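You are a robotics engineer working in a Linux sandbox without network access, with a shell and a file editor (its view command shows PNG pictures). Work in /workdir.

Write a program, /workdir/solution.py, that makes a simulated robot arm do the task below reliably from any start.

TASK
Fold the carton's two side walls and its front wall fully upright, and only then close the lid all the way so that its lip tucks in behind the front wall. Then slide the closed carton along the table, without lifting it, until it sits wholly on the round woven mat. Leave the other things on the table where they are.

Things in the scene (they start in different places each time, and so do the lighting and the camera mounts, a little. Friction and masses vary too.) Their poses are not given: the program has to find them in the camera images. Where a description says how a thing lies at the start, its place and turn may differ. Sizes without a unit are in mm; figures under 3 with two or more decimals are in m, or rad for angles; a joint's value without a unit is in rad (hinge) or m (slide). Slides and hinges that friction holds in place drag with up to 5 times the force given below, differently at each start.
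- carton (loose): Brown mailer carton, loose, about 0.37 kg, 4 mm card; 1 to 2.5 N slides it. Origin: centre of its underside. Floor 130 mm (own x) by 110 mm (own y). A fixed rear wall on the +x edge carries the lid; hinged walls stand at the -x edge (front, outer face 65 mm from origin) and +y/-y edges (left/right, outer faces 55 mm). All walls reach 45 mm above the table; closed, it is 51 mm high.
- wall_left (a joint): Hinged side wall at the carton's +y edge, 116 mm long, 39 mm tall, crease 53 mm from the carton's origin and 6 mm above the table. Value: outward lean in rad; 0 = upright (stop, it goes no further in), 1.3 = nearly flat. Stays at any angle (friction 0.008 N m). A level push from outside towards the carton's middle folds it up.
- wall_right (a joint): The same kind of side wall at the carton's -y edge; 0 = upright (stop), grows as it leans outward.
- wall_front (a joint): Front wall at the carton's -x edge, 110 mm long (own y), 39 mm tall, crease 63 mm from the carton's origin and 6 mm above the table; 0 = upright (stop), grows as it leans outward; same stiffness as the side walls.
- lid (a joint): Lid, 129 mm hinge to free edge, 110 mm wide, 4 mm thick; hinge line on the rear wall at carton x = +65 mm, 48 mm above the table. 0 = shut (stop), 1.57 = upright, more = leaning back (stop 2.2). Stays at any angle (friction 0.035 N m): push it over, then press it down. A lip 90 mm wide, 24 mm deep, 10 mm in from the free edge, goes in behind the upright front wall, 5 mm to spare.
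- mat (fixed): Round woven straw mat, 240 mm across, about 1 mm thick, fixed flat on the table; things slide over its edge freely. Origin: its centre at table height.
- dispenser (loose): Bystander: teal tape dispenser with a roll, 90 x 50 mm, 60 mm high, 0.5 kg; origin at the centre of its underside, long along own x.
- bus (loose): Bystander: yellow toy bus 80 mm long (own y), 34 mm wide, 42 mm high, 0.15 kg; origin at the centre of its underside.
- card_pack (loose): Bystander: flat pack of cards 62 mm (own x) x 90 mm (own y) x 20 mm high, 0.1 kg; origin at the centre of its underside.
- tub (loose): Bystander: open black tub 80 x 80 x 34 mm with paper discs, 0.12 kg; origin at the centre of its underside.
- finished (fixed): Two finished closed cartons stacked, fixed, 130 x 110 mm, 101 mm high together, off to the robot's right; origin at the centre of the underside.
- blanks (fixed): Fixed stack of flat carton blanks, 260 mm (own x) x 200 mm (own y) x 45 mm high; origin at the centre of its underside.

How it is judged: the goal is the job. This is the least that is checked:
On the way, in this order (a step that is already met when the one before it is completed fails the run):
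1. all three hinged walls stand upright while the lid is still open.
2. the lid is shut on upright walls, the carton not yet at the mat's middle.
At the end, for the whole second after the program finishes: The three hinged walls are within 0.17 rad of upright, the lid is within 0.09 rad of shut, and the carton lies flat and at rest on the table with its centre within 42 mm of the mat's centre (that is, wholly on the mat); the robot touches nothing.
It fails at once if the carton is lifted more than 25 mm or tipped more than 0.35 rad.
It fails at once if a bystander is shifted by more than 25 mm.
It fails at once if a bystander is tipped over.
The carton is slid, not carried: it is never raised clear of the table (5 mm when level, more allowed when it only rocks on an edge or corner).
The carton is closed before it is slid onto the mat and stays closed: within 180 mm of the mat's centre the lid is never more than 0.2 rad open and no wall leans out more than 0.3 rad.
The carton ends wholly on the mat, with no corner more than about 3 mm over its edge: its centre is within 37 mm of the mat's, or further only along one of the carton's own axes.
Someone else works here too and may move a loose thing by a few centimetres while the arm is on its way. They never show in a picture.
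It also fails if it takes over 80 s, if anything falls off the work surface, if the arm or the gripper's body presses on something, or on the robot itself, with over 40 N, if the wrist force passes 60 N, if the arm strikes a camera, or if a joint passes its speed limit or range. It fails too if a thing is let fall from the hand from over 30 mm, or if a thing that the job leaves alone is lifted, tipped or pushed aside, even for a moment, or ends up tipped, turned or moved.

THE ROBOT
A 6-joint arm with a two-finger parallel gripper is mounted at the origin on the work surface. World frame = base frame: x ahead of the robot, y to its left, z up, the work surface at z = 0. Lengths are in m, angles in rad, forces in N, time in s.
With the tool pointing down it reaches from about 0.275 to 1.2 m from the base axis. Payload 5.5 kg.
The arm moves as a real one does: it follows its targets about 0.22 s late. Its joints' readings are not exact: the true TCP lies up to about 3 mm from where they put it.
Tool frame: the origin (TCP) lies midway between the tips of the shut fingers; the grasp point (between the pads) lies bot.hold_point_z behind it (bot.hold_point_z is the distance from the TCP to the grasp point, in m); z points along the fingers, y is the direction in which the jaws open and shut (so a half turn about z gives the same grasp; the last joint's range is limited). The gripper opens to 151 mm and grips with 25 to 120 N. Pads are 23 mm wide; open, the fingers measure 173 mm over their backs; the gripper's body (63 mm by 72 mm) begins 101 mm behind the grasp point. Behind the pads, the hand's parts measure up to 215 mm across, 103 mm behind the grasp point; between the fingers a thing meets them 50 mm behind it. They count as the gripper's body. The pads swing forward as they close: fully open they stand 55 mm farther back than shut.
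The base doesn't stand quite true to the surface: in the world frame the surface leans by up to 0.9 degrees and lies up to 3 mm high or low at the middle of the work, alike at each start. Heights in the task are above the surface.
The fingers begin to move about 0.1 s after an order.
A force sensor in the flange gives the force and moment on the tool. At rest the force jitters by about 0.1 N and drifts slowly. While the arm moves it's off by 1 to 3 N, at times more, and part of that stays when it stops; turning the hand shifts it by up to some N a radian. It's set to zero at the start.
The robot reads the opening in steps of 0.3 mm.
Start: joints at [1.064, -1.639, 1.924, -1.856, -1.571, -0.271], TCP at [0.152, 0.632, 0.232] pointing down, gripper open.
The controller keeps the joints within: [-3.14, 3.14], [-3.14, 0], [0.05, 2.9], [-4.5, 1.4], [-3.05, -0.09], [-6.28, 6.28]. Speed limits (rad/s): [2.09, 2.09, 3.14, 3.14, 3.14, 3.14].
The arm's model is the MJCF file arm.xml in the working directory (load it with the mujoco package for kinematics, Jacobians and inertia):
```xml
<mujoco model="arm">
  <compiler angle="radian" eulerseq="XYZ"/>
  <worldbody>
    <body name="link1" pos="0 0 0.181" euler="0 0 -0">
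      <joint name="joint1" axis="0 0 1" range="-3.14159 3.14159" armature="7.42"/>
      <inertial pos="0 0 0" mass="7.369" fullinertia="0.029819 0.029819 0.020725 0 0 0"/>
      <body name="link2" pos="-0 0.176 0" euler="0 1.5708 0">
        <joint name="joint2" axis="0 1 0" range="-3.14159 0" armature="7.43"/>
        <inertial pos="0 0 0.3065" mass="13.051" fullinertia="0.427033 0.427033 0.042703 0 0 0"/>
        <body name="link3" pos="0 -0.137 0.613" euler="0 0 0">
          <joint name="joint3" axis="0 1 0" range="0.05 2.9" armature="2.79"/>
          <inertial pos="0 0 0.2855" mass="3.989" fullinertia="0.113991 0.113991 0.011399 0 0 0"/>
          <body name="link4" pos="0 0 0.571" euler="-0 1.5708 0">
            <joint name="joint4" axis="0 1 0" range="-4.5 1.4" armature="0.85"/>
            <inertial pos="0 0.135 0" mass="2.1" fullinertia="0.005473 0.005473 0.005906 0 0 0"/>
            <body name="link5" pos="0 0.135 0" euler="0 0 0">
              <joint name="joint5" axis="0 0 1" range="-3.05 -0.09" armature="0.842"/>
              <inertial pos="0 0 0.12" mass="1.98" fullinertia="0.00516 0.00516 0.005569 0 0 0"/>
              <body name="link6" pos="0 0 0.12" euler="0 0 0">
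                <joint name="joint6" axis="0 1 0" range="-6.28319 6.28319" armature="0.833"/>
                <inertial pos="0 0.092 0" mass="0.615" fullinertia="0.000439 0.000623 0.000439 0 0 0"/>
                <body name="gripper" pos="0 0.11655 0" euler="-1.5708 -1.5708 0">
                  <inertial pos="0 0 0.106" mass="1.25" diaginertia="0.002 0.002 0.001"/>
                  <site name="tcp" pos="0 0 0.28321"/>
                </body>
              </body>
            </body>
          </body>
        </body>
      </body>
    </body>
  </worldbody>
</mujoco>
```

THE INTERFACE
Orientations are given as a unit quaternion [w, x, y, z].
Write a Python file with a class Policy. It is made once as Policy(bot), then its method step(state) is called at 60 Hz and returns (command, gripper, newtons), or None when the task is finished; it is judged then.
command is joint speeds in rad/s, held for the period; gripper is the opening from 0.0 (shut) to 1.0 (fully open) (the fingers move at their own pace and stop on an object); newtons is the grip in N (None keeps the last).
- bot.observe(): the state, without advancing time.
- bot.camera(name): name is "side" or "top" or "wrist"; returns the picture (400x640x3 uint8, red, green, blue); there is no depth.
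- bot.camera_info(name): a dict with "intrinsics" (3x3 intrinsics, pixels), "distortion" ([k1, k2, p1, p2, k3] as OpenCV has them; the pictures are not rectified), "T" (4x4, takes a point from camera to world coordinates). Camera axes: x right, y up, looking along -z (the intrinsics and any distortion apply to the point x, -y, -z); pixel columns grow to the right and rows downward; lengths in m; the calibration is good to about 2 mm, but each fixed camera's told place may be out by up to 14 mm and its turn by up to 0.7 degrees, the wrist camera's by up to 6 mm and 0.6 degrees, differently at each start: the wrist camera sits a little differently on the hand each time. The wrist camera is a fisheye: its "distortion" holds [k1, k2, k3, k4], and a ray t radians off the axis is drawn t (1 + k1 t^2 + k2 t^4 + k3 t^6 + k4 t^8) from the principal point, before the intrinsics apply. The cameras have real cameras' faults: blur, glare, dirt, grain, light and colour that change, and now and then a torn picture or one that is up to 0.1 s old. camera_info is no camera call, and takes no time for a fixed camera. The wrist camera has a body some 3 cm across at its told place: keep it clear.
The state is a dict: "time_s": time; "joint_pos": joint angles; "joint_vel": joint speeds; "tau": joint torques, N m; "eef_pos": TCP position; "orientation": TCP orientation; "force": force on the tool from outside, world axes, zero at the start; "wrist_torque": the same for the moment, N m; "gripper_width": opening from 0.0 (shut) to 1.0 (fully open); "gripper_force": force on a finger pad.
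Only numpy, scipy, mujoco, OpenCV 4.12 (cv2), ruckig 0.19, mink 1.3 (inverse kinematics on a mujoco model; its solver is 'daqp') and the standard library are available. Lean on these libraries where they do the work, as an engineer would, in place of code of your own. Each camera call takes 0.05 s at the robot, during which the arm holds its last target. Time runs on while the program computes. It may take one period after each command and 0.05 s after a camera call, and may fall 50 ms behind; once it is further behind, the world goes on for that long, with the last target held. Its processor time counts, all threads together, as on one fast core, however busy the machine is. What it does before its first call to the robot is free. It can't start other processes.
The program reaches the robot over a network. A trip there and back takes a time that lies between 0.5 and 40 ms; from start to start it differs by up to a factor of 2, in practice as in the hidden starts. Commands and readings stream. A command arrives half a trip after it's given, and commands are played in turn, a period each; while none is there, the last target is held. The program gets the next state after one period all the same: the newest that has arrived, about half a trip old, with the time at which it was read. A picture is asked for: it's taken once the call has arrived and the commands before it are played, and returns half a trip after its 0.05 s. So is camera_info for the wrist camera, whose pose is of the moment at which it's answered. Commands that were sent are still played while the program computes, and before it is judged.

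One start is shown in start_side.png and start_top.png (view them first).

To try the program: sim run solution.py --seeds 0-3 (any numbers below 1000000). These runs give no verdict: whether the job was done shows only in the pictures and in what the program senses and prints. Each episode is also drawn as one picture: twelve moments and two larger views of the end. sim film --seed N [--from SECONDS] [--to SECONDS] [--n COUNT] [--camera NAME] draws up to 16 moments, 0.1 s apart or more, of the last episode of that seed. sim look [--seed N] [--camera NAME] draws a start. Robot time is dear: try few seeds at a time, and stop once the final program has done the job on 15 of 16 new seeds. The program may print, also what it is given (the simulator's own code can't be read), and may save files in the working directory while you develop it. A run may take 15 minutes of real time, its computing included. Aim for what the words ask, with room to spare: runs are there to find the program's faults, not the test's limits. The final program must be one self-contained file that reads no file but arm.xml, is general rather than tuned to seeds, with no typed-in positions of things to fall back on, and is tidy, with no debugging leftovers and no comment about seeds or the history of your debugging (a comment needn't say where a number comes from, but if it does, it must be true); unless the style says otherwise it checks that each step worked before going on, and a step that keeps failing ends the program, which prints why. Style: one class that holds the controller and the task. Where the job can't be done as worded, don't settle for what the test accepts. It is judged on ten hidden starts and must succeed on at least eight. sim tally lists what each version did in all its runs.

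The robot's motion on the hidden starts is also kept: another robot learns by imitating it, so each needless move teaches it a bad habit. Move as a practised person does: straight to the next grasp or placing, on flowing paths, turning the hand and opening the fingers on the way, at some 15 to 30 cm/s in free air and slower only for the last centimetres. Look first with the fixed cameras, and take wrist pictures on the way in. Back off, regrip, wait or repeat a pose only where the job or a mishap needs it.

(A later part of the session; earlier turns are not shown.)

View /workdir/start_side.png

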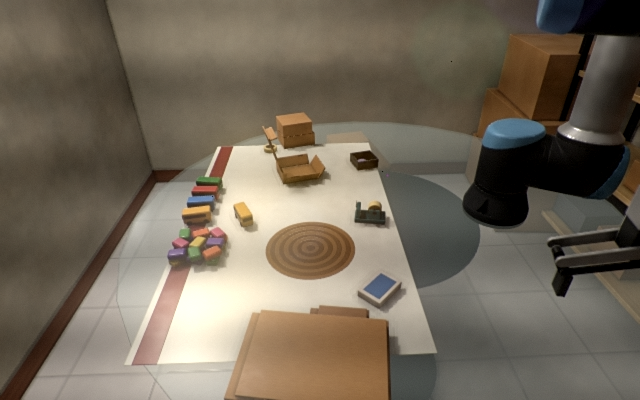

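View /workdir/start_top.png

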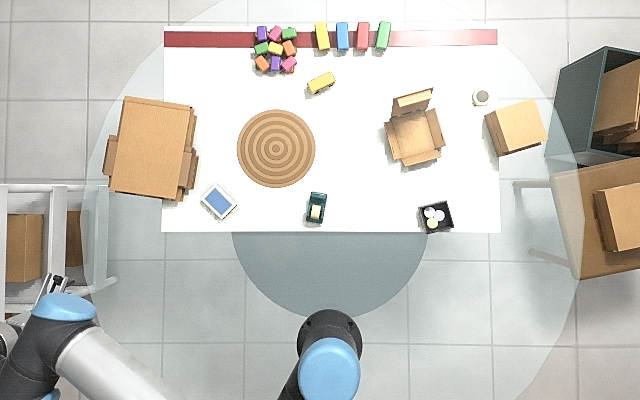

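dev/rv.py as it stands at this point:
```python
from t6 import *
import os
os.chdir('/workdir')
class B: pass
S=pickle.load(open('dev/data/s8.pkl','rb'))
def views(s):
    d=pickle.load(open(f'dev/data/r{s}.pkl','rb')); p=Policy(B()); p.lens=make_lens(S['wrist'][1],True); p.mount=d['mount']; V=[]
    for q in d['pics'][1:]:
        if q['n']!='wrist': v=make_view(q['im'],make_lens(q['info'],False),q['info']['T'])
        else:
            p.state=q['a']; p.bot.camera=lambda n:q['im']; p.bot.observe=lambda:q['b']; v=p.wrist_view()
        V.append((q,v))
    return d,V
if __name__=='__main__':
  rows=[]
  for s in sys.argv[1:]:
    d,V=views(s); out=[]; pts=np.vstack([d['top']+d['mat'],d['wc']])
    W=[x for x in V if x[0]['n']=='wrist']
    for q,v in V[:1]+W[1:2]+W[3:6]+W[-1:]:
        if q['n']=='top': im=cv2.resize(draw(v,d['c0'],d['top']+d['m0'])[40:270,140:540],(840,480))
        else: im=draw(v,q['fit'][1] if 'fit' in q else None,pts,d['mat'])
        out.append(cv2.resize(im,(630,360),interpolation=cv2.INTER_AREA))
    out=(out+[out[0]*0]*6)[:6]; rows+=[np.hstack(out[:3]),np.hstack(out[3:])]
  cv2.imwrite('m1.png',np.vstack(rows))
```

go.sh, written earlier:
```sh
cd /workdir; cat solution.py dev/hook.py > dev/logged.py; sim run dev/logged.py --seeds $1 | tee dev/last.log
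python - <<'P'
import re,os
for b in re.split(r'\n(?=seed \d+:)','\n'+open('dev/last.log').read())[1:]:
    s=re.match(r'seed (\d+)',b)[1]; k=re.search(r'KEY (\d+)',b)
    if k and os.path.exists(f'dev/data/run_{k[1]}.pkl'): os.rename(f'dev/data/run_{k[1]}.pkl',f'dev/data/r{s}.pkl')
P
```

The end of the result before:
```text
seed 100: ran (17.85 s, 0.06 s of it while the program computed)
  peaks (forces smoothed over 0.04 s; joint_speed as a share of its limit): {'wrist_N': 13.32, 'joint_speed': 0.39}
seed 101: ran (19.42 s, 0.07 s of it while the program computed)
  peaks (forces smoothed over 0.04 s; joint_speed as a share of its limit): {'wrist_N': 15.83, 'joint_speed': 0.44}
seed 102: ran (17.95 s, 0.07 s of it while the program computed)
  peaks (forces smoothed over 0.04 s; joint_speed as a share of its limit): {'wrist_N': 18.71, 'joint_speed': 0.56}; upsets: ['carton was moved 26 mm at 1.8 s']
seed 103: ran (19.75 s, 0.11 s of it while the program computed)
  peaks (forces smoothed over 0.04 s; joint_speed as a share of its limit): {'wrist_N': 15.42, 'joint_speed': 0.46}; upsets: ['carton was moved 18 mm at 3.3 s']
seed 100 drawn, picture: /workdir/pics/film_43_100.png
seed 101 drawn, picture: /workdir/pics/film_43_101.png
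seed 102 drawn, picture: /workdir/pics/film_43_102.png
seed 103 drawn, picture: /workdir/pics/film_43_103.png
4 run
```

```bash
cd /workdir; cat > dev/ends.py <<'E'
import sys,glob,cv2,numpy as np,subprocess
rows=[]
for s in sys.argv[1:]:
    f=sorted(glob.glob(f'pics/film_*_{s}.png'),key=lambda p:int(p.split('_')[1]))[-1]; im=cv2.imread(f)
    p=subprocess.run(['sim','film','--seed',s,'--from','0','--to','0','--n','1','--camera','top'],capture_output=True,text=True).stdout.split()[-1]
    st=cv2.imread(p); st=st[:225,:300] if st.shape[1]>=1200 else st
    rows.append(np.hstack([cv2.resize(st,(600,450),interpolation=cv2.INTER_CUBIC)[50:360],im[675:,600:][50:360],cv2.resize(im[675:,:600],(413,310))]))
cv2.imwrite('m1.png',np.vstack(rows))
E
python dev/ends.py 100 101 102 103
```

View /workdir/m1.png

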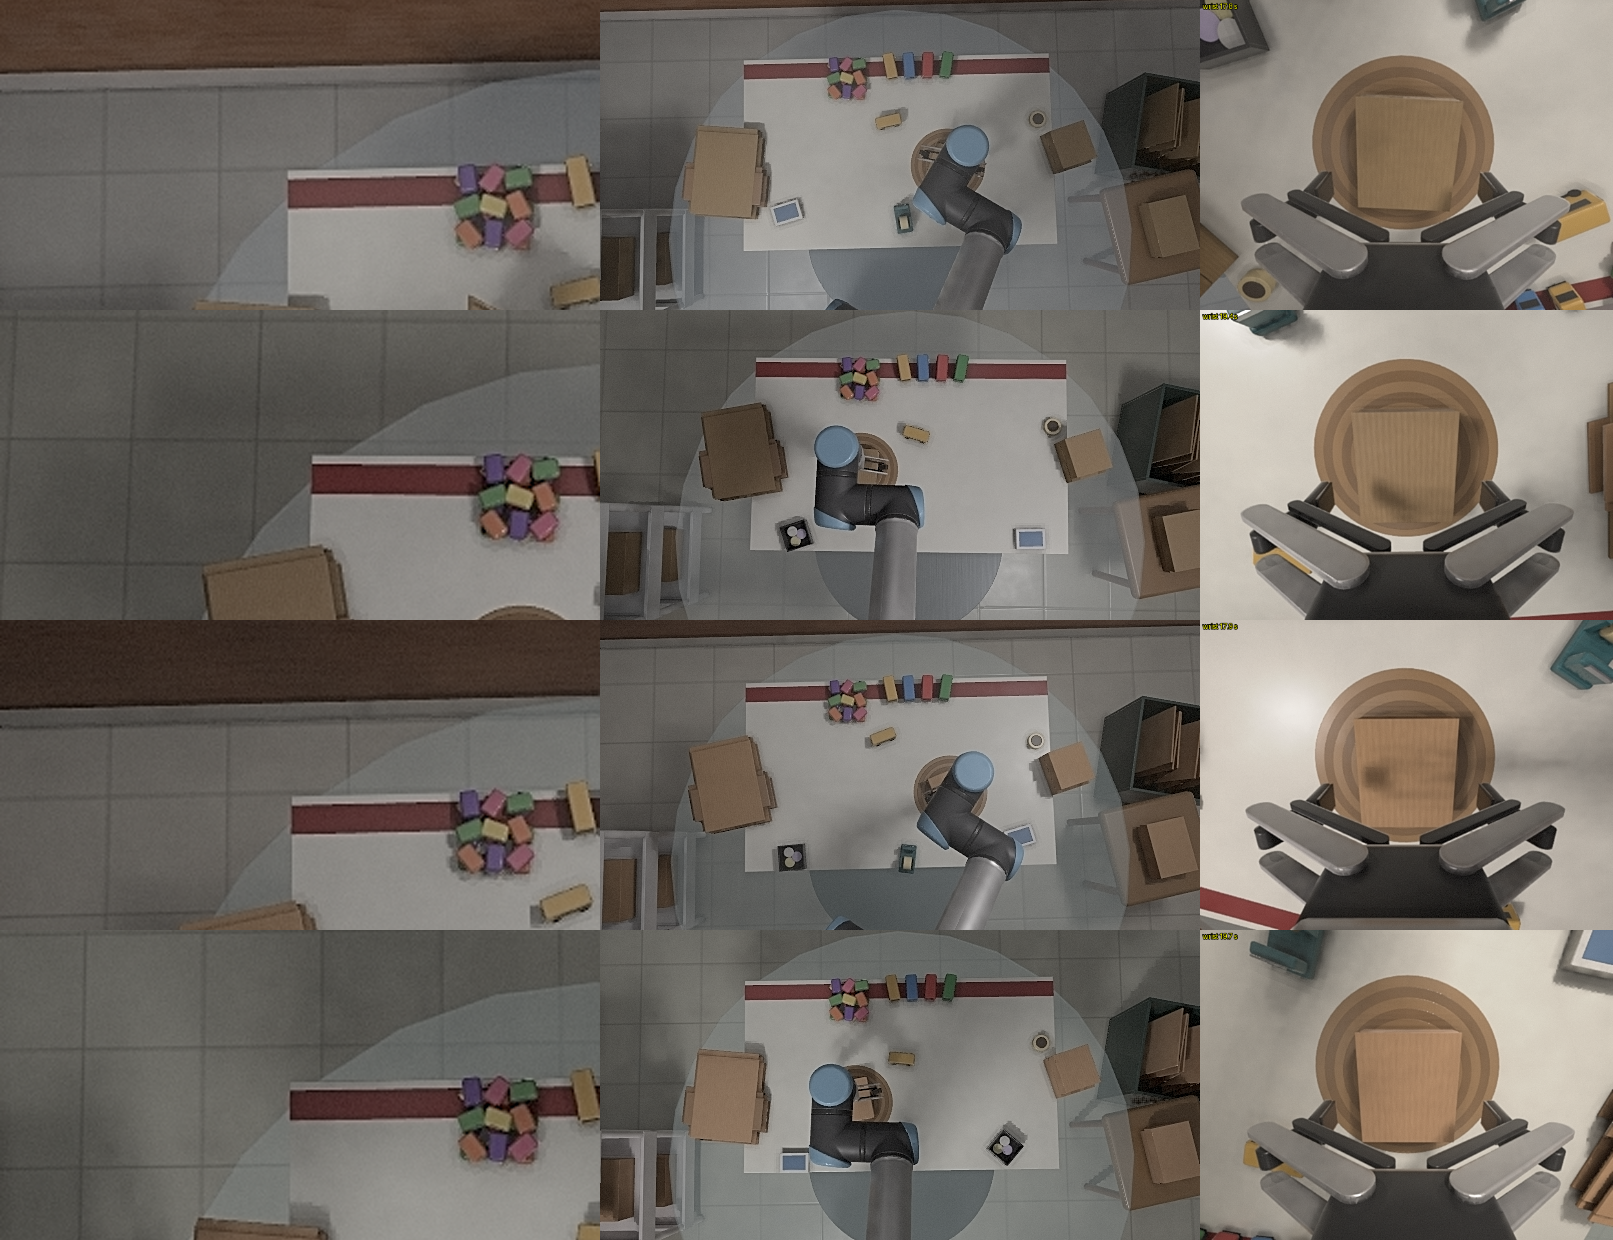

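```bash
cd /workdir; sim run solution.py --seeds 104-109 | grep -v drawn; cat > dev/ends.py <<'E'
import sys,glob,cv2,numpy as np,subprocess
T=[]
def frame(s,t):
    p=subprocess.run(['sim','film','--seed',s,'--from',str(t),'--to',str(t),'--n','1','--camera','top'],capture_output=True,text=True).stdout.split()[-1]
    return cv2.imread(p)[:450,:600]
for s in sys.argv[1:]:
    f=sorted(glob.glob(f'pics/film_*_{s}.png'),key=lambda p:int(p.split('_')[1]))[-1]; im=cv2.imread(f)
    a,b=[cv2.cvtColor(x,cv2.COLOR_BGR2GRAY) for x in(frame(s,0),im[675:,600:])]
    o=cv2.resize(np.dstack([b,b,a])[100:320,140:480],None,fx=1.5,fy=1.5,interpolation=cv2.INTER_CUBIC); cv2.putText(o,s,(5,20),0,.7,(0,255,255),2)
    T.append(np.hstack([o,cv2.resize(im[675:,:600],(440,330))]))
cv2.imwrite('m1.png',np.vstack([np.hstack(T[k:k+2]) for k in range(0,len(T),2)]))
E
python dev/ends.py $(seq 100 109)
```

View /workdir/m1.png

```text
seed 104: ran (17.83 s, 0.17 s of it while the program computed)
  peaks (forces smoothed over 0.04 s; joint_speed as a share of its limit): {'wrist_N': 17.08, 'joint_speed': 0.43}
seed 105: ran (17.62 s, 0.07 s of it while the program computed)
  peaks (forces smoothed over 0.04 s; joint_speed as a share of its limit): {'wrist_N': 18.01, 'joint_speed': 0.5}; upsets: ['carton was moved 29 mm at 2.2 s']
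seed 106: ran (18.14 s, 0.08 s of it while the program computed)
  peaks (forces smoothed over 0.04 s; joint_speed as a share of its limit): {'wrist_N': 18.06, 'joint_speed': 0.46}
seed 107: ran (17.51 s, 0.21 s of it while the program computed)
  peaks (forces smoothed over 0.04 s; joint_speed as a share of its limit): {'wrist_N': 16.54, 'joint_speed': 0.45}
seed 108: ran (18.02 s, 0.08 s of it while the program computed)
  peaks (forces smoothed over 0.04 s; joint_speed as a share of its limit): {'wrist_N': 15.36, 'joint_speed': 0.46}; upsets: ['carton was moved 27 mm at 1.8 s']
seed 109: ran (20.27 s, 0.18 s of it while the program computed)
  peaks (forces smoothed over 0.04 s; joint_speed as a share of its limit): {'wrist_N': 15.01, 'joint_speed': 0.41}
6 run
```

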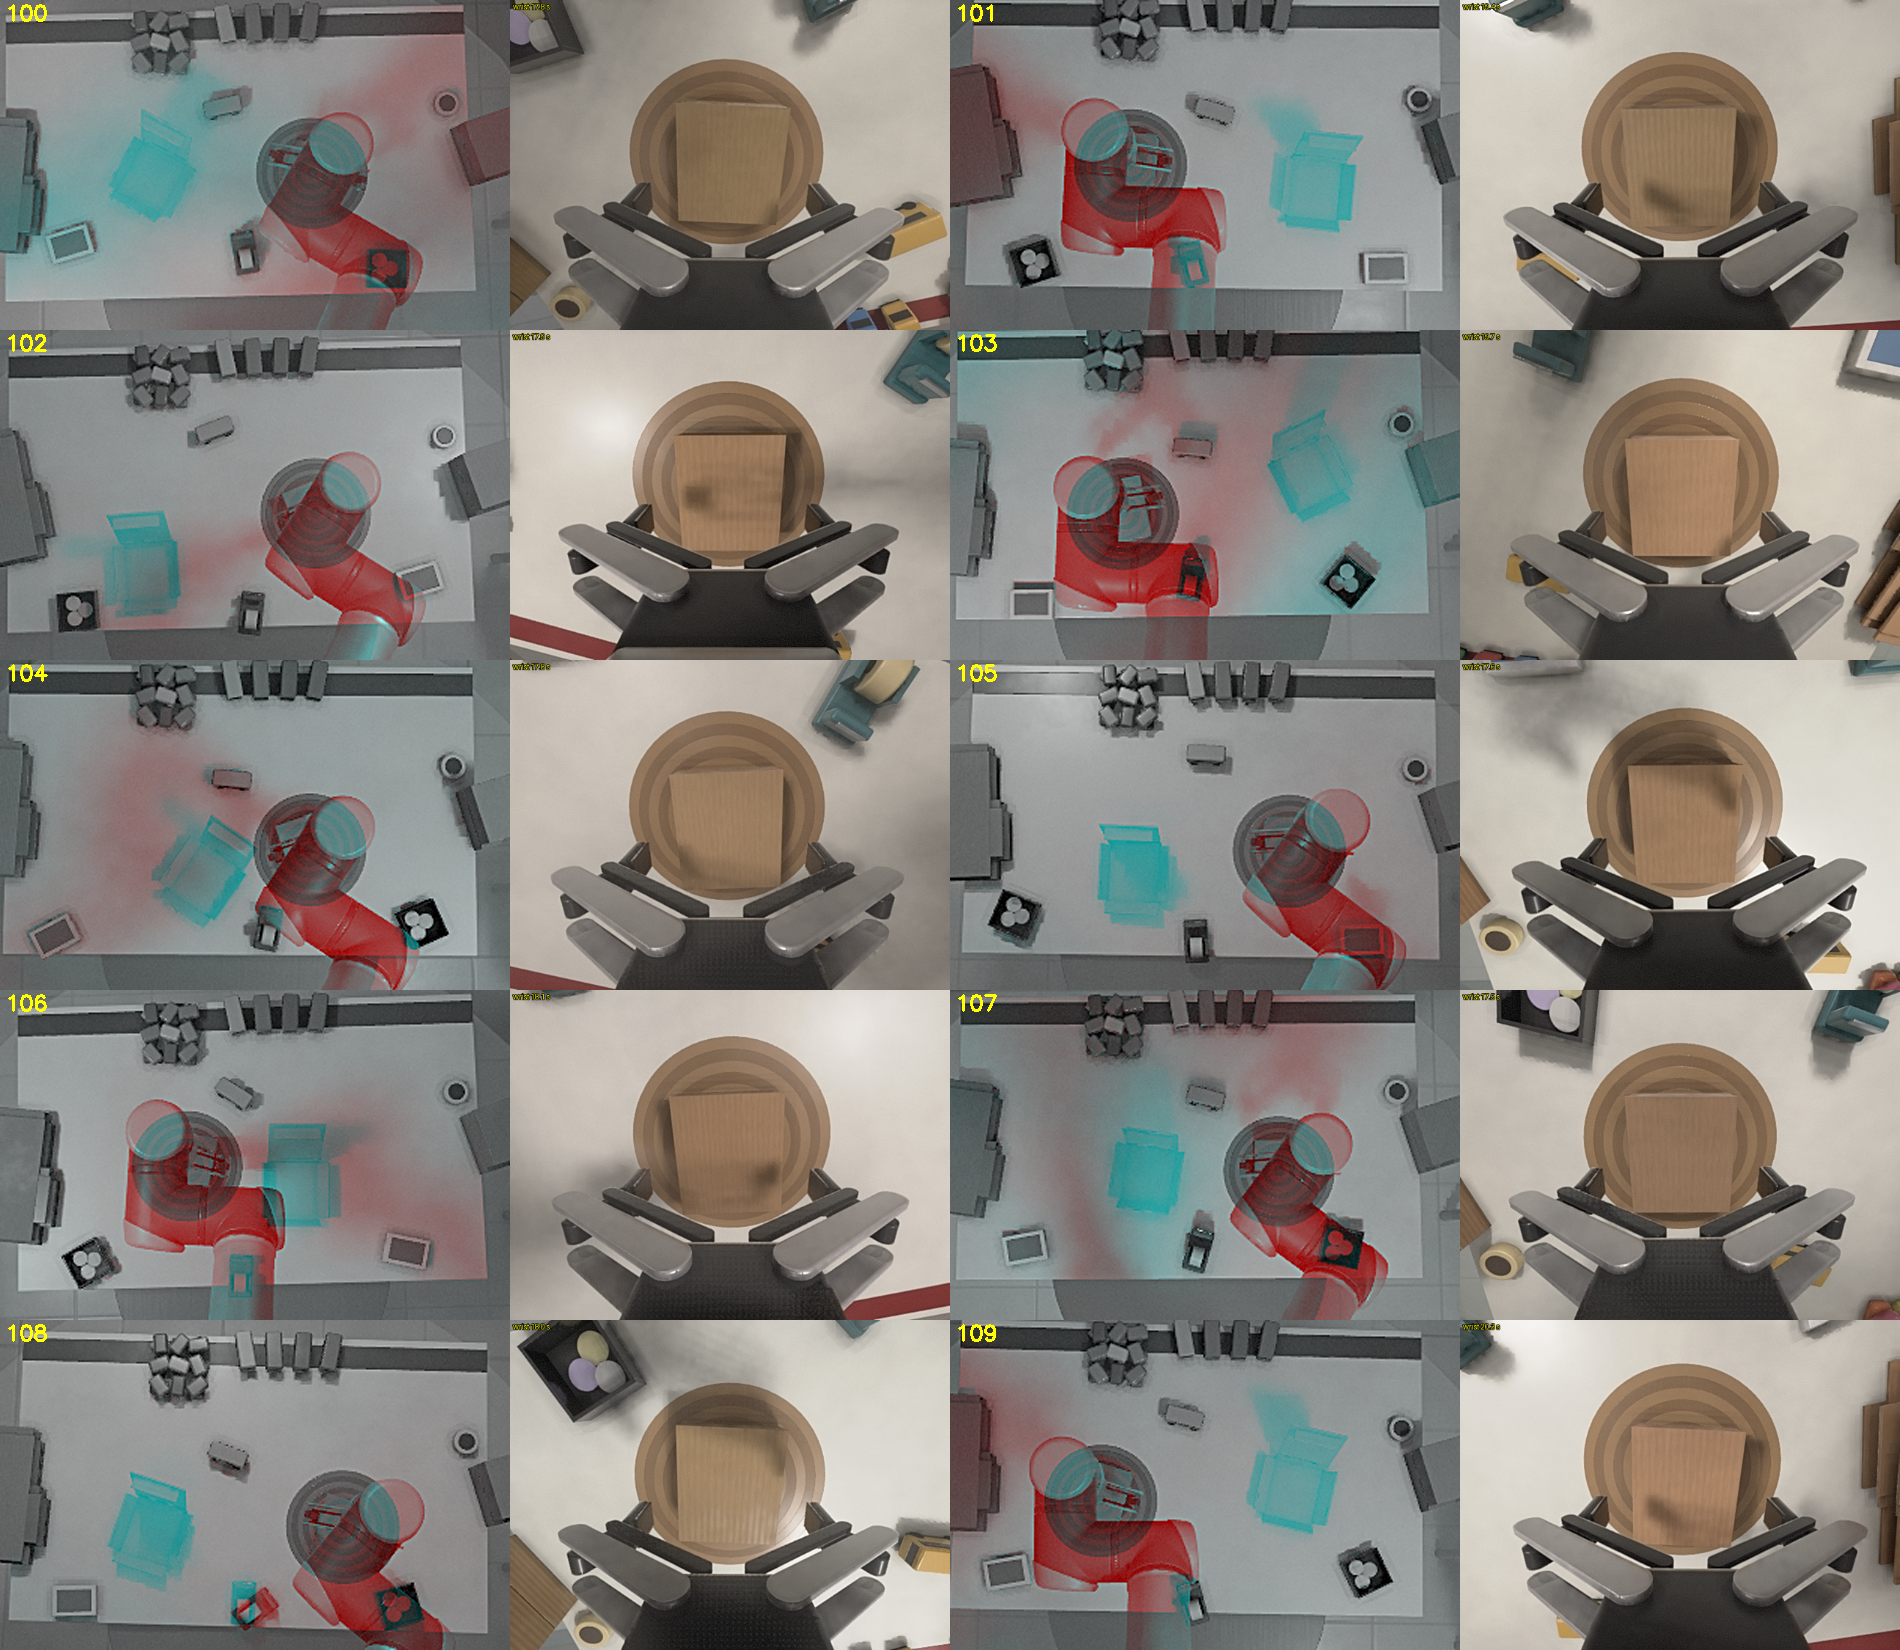

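```bash
cd /workdir; sim film --seed 108 --from 12.2 --to 16.7 --n 16 --camera wrist; cp pics/part_0_108.png m2.png 2>/dev/null; ls -t pics | head -2; bash dev/go.sh 108
```

```text
picture: /workdir/pics/part_15_108.png
part_15_108.png
part_14_109.png
seed 108: ran (18.08 s, 0.14 s of it while the program computed)
  peaks (forces smoothed over 0.04 s; joint_speed as a share of its limit): {'wrist_N': 15.37, 'joint_speed': 0.46}; upsets: ['carton was moved 27 mm at 1.9 s']
  printed:
    KEY 988401 [ 0.512  0.197 -0.303  0.514  0.562  0.597  1.78   0.   ] [ 0.533 -0.205] n 3
      2.48 fit z=0.212 [ 0.497  0.182 -0.311  0.541  0.525  0.546  1.797 -0.007] 0.86
           mat [ 0.529 -0.194] 0.28
      2.98 fit z=0.151 [ 0.497  0.182 -0.311  0.553  0.508  0.534  1.801 -0.004] 0.83
      3.42 fit z=0.105 [ 0.497  0.183 -0.311  0.559  0.51   0.541  1.802 -0.003] 0.91
    3.42-5.20 fold_sides hand [ 28.631 108.36 ] F [-0.3 -0.6 -3.6] [1.8 5.5 4.5] g 6.5
    5.20-7.42 fold_front hand [34.411 60.019] F [  0.   -2.4 -26.8] [12.8  0.   0. ] g 28.7
      8.71 fit z=0.200 [ 0.498  0.182 -0.317  0.019  0.009 -0.074  1.806 -0.006] 0.96
           mat [ 0.527 -0.194] 0.74
      9.96 fit z=0.155 [ 0.499  0.182 -0.316  0.015  0.008  0.021  1.317 -0.004] 0.97
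    8.71-9.96 push_lid_over hand [154.93   60.019] F [ 0.  -1.9 -1.6] [3.5 1.3 2.9] g 0.6
    9.96-11.68 press_lid hand [51.859 60.019] F [-1.9 -1.  -1.7] [0.6 1.3 1. ] g 1.2
      12.50 fit z=0.070 [ 0.499  0.181 -0.318  0.019  0.009 -0.012  0.016 -0.003] 1.0
    11.68-12.95 take_hold hand [ 43.767 131.718] F [-6.4 -1.1 -7.1] [ 2.9  1.2 10.6] g 8.2
           mat [ 0.534 -0.195] 0.52
    12.95-15.92 slide_to_mat hand [ 25.946 110.955] F [-1.7 -0.3 -1.2] [1.8 7.5 5.3] g 2.9
    end 16.78 [ 0.527 -0.194  0.1   -0.227 -0.     0.132] mat [ 0.534 -0.195] mount [ 5.8   -0.203 -1.667] max cpu [0.059 0.06  0.075 0.311]
seed 108 drawn, picture: /workdir/pics/film_50_108.png
1 run
```

View /workdir/pics/part_15_108.png

```bash
cd /workdir/dev; python rv.py 108; python - <<'E'
import pickle,cv2
d=pickle.load(open('data/r108.pkl','rb'))
import numpy as np
cv2.imwrite('../m2.png',np.hstack([cv2.resize(d['pics'][1]['im'][130:290,230:430,::-1],None,fx=4,fy=4,interpolation=cv2.INTER_CUBIC),cv2.resize(d['pics'][2]['im'][130:290,280:480,::-1],None,fx=4,fy=4,interpolation=cv2.INTER_CUBIC)]))
E
```

View /workdir/m1.png

View /workdir/m2.png

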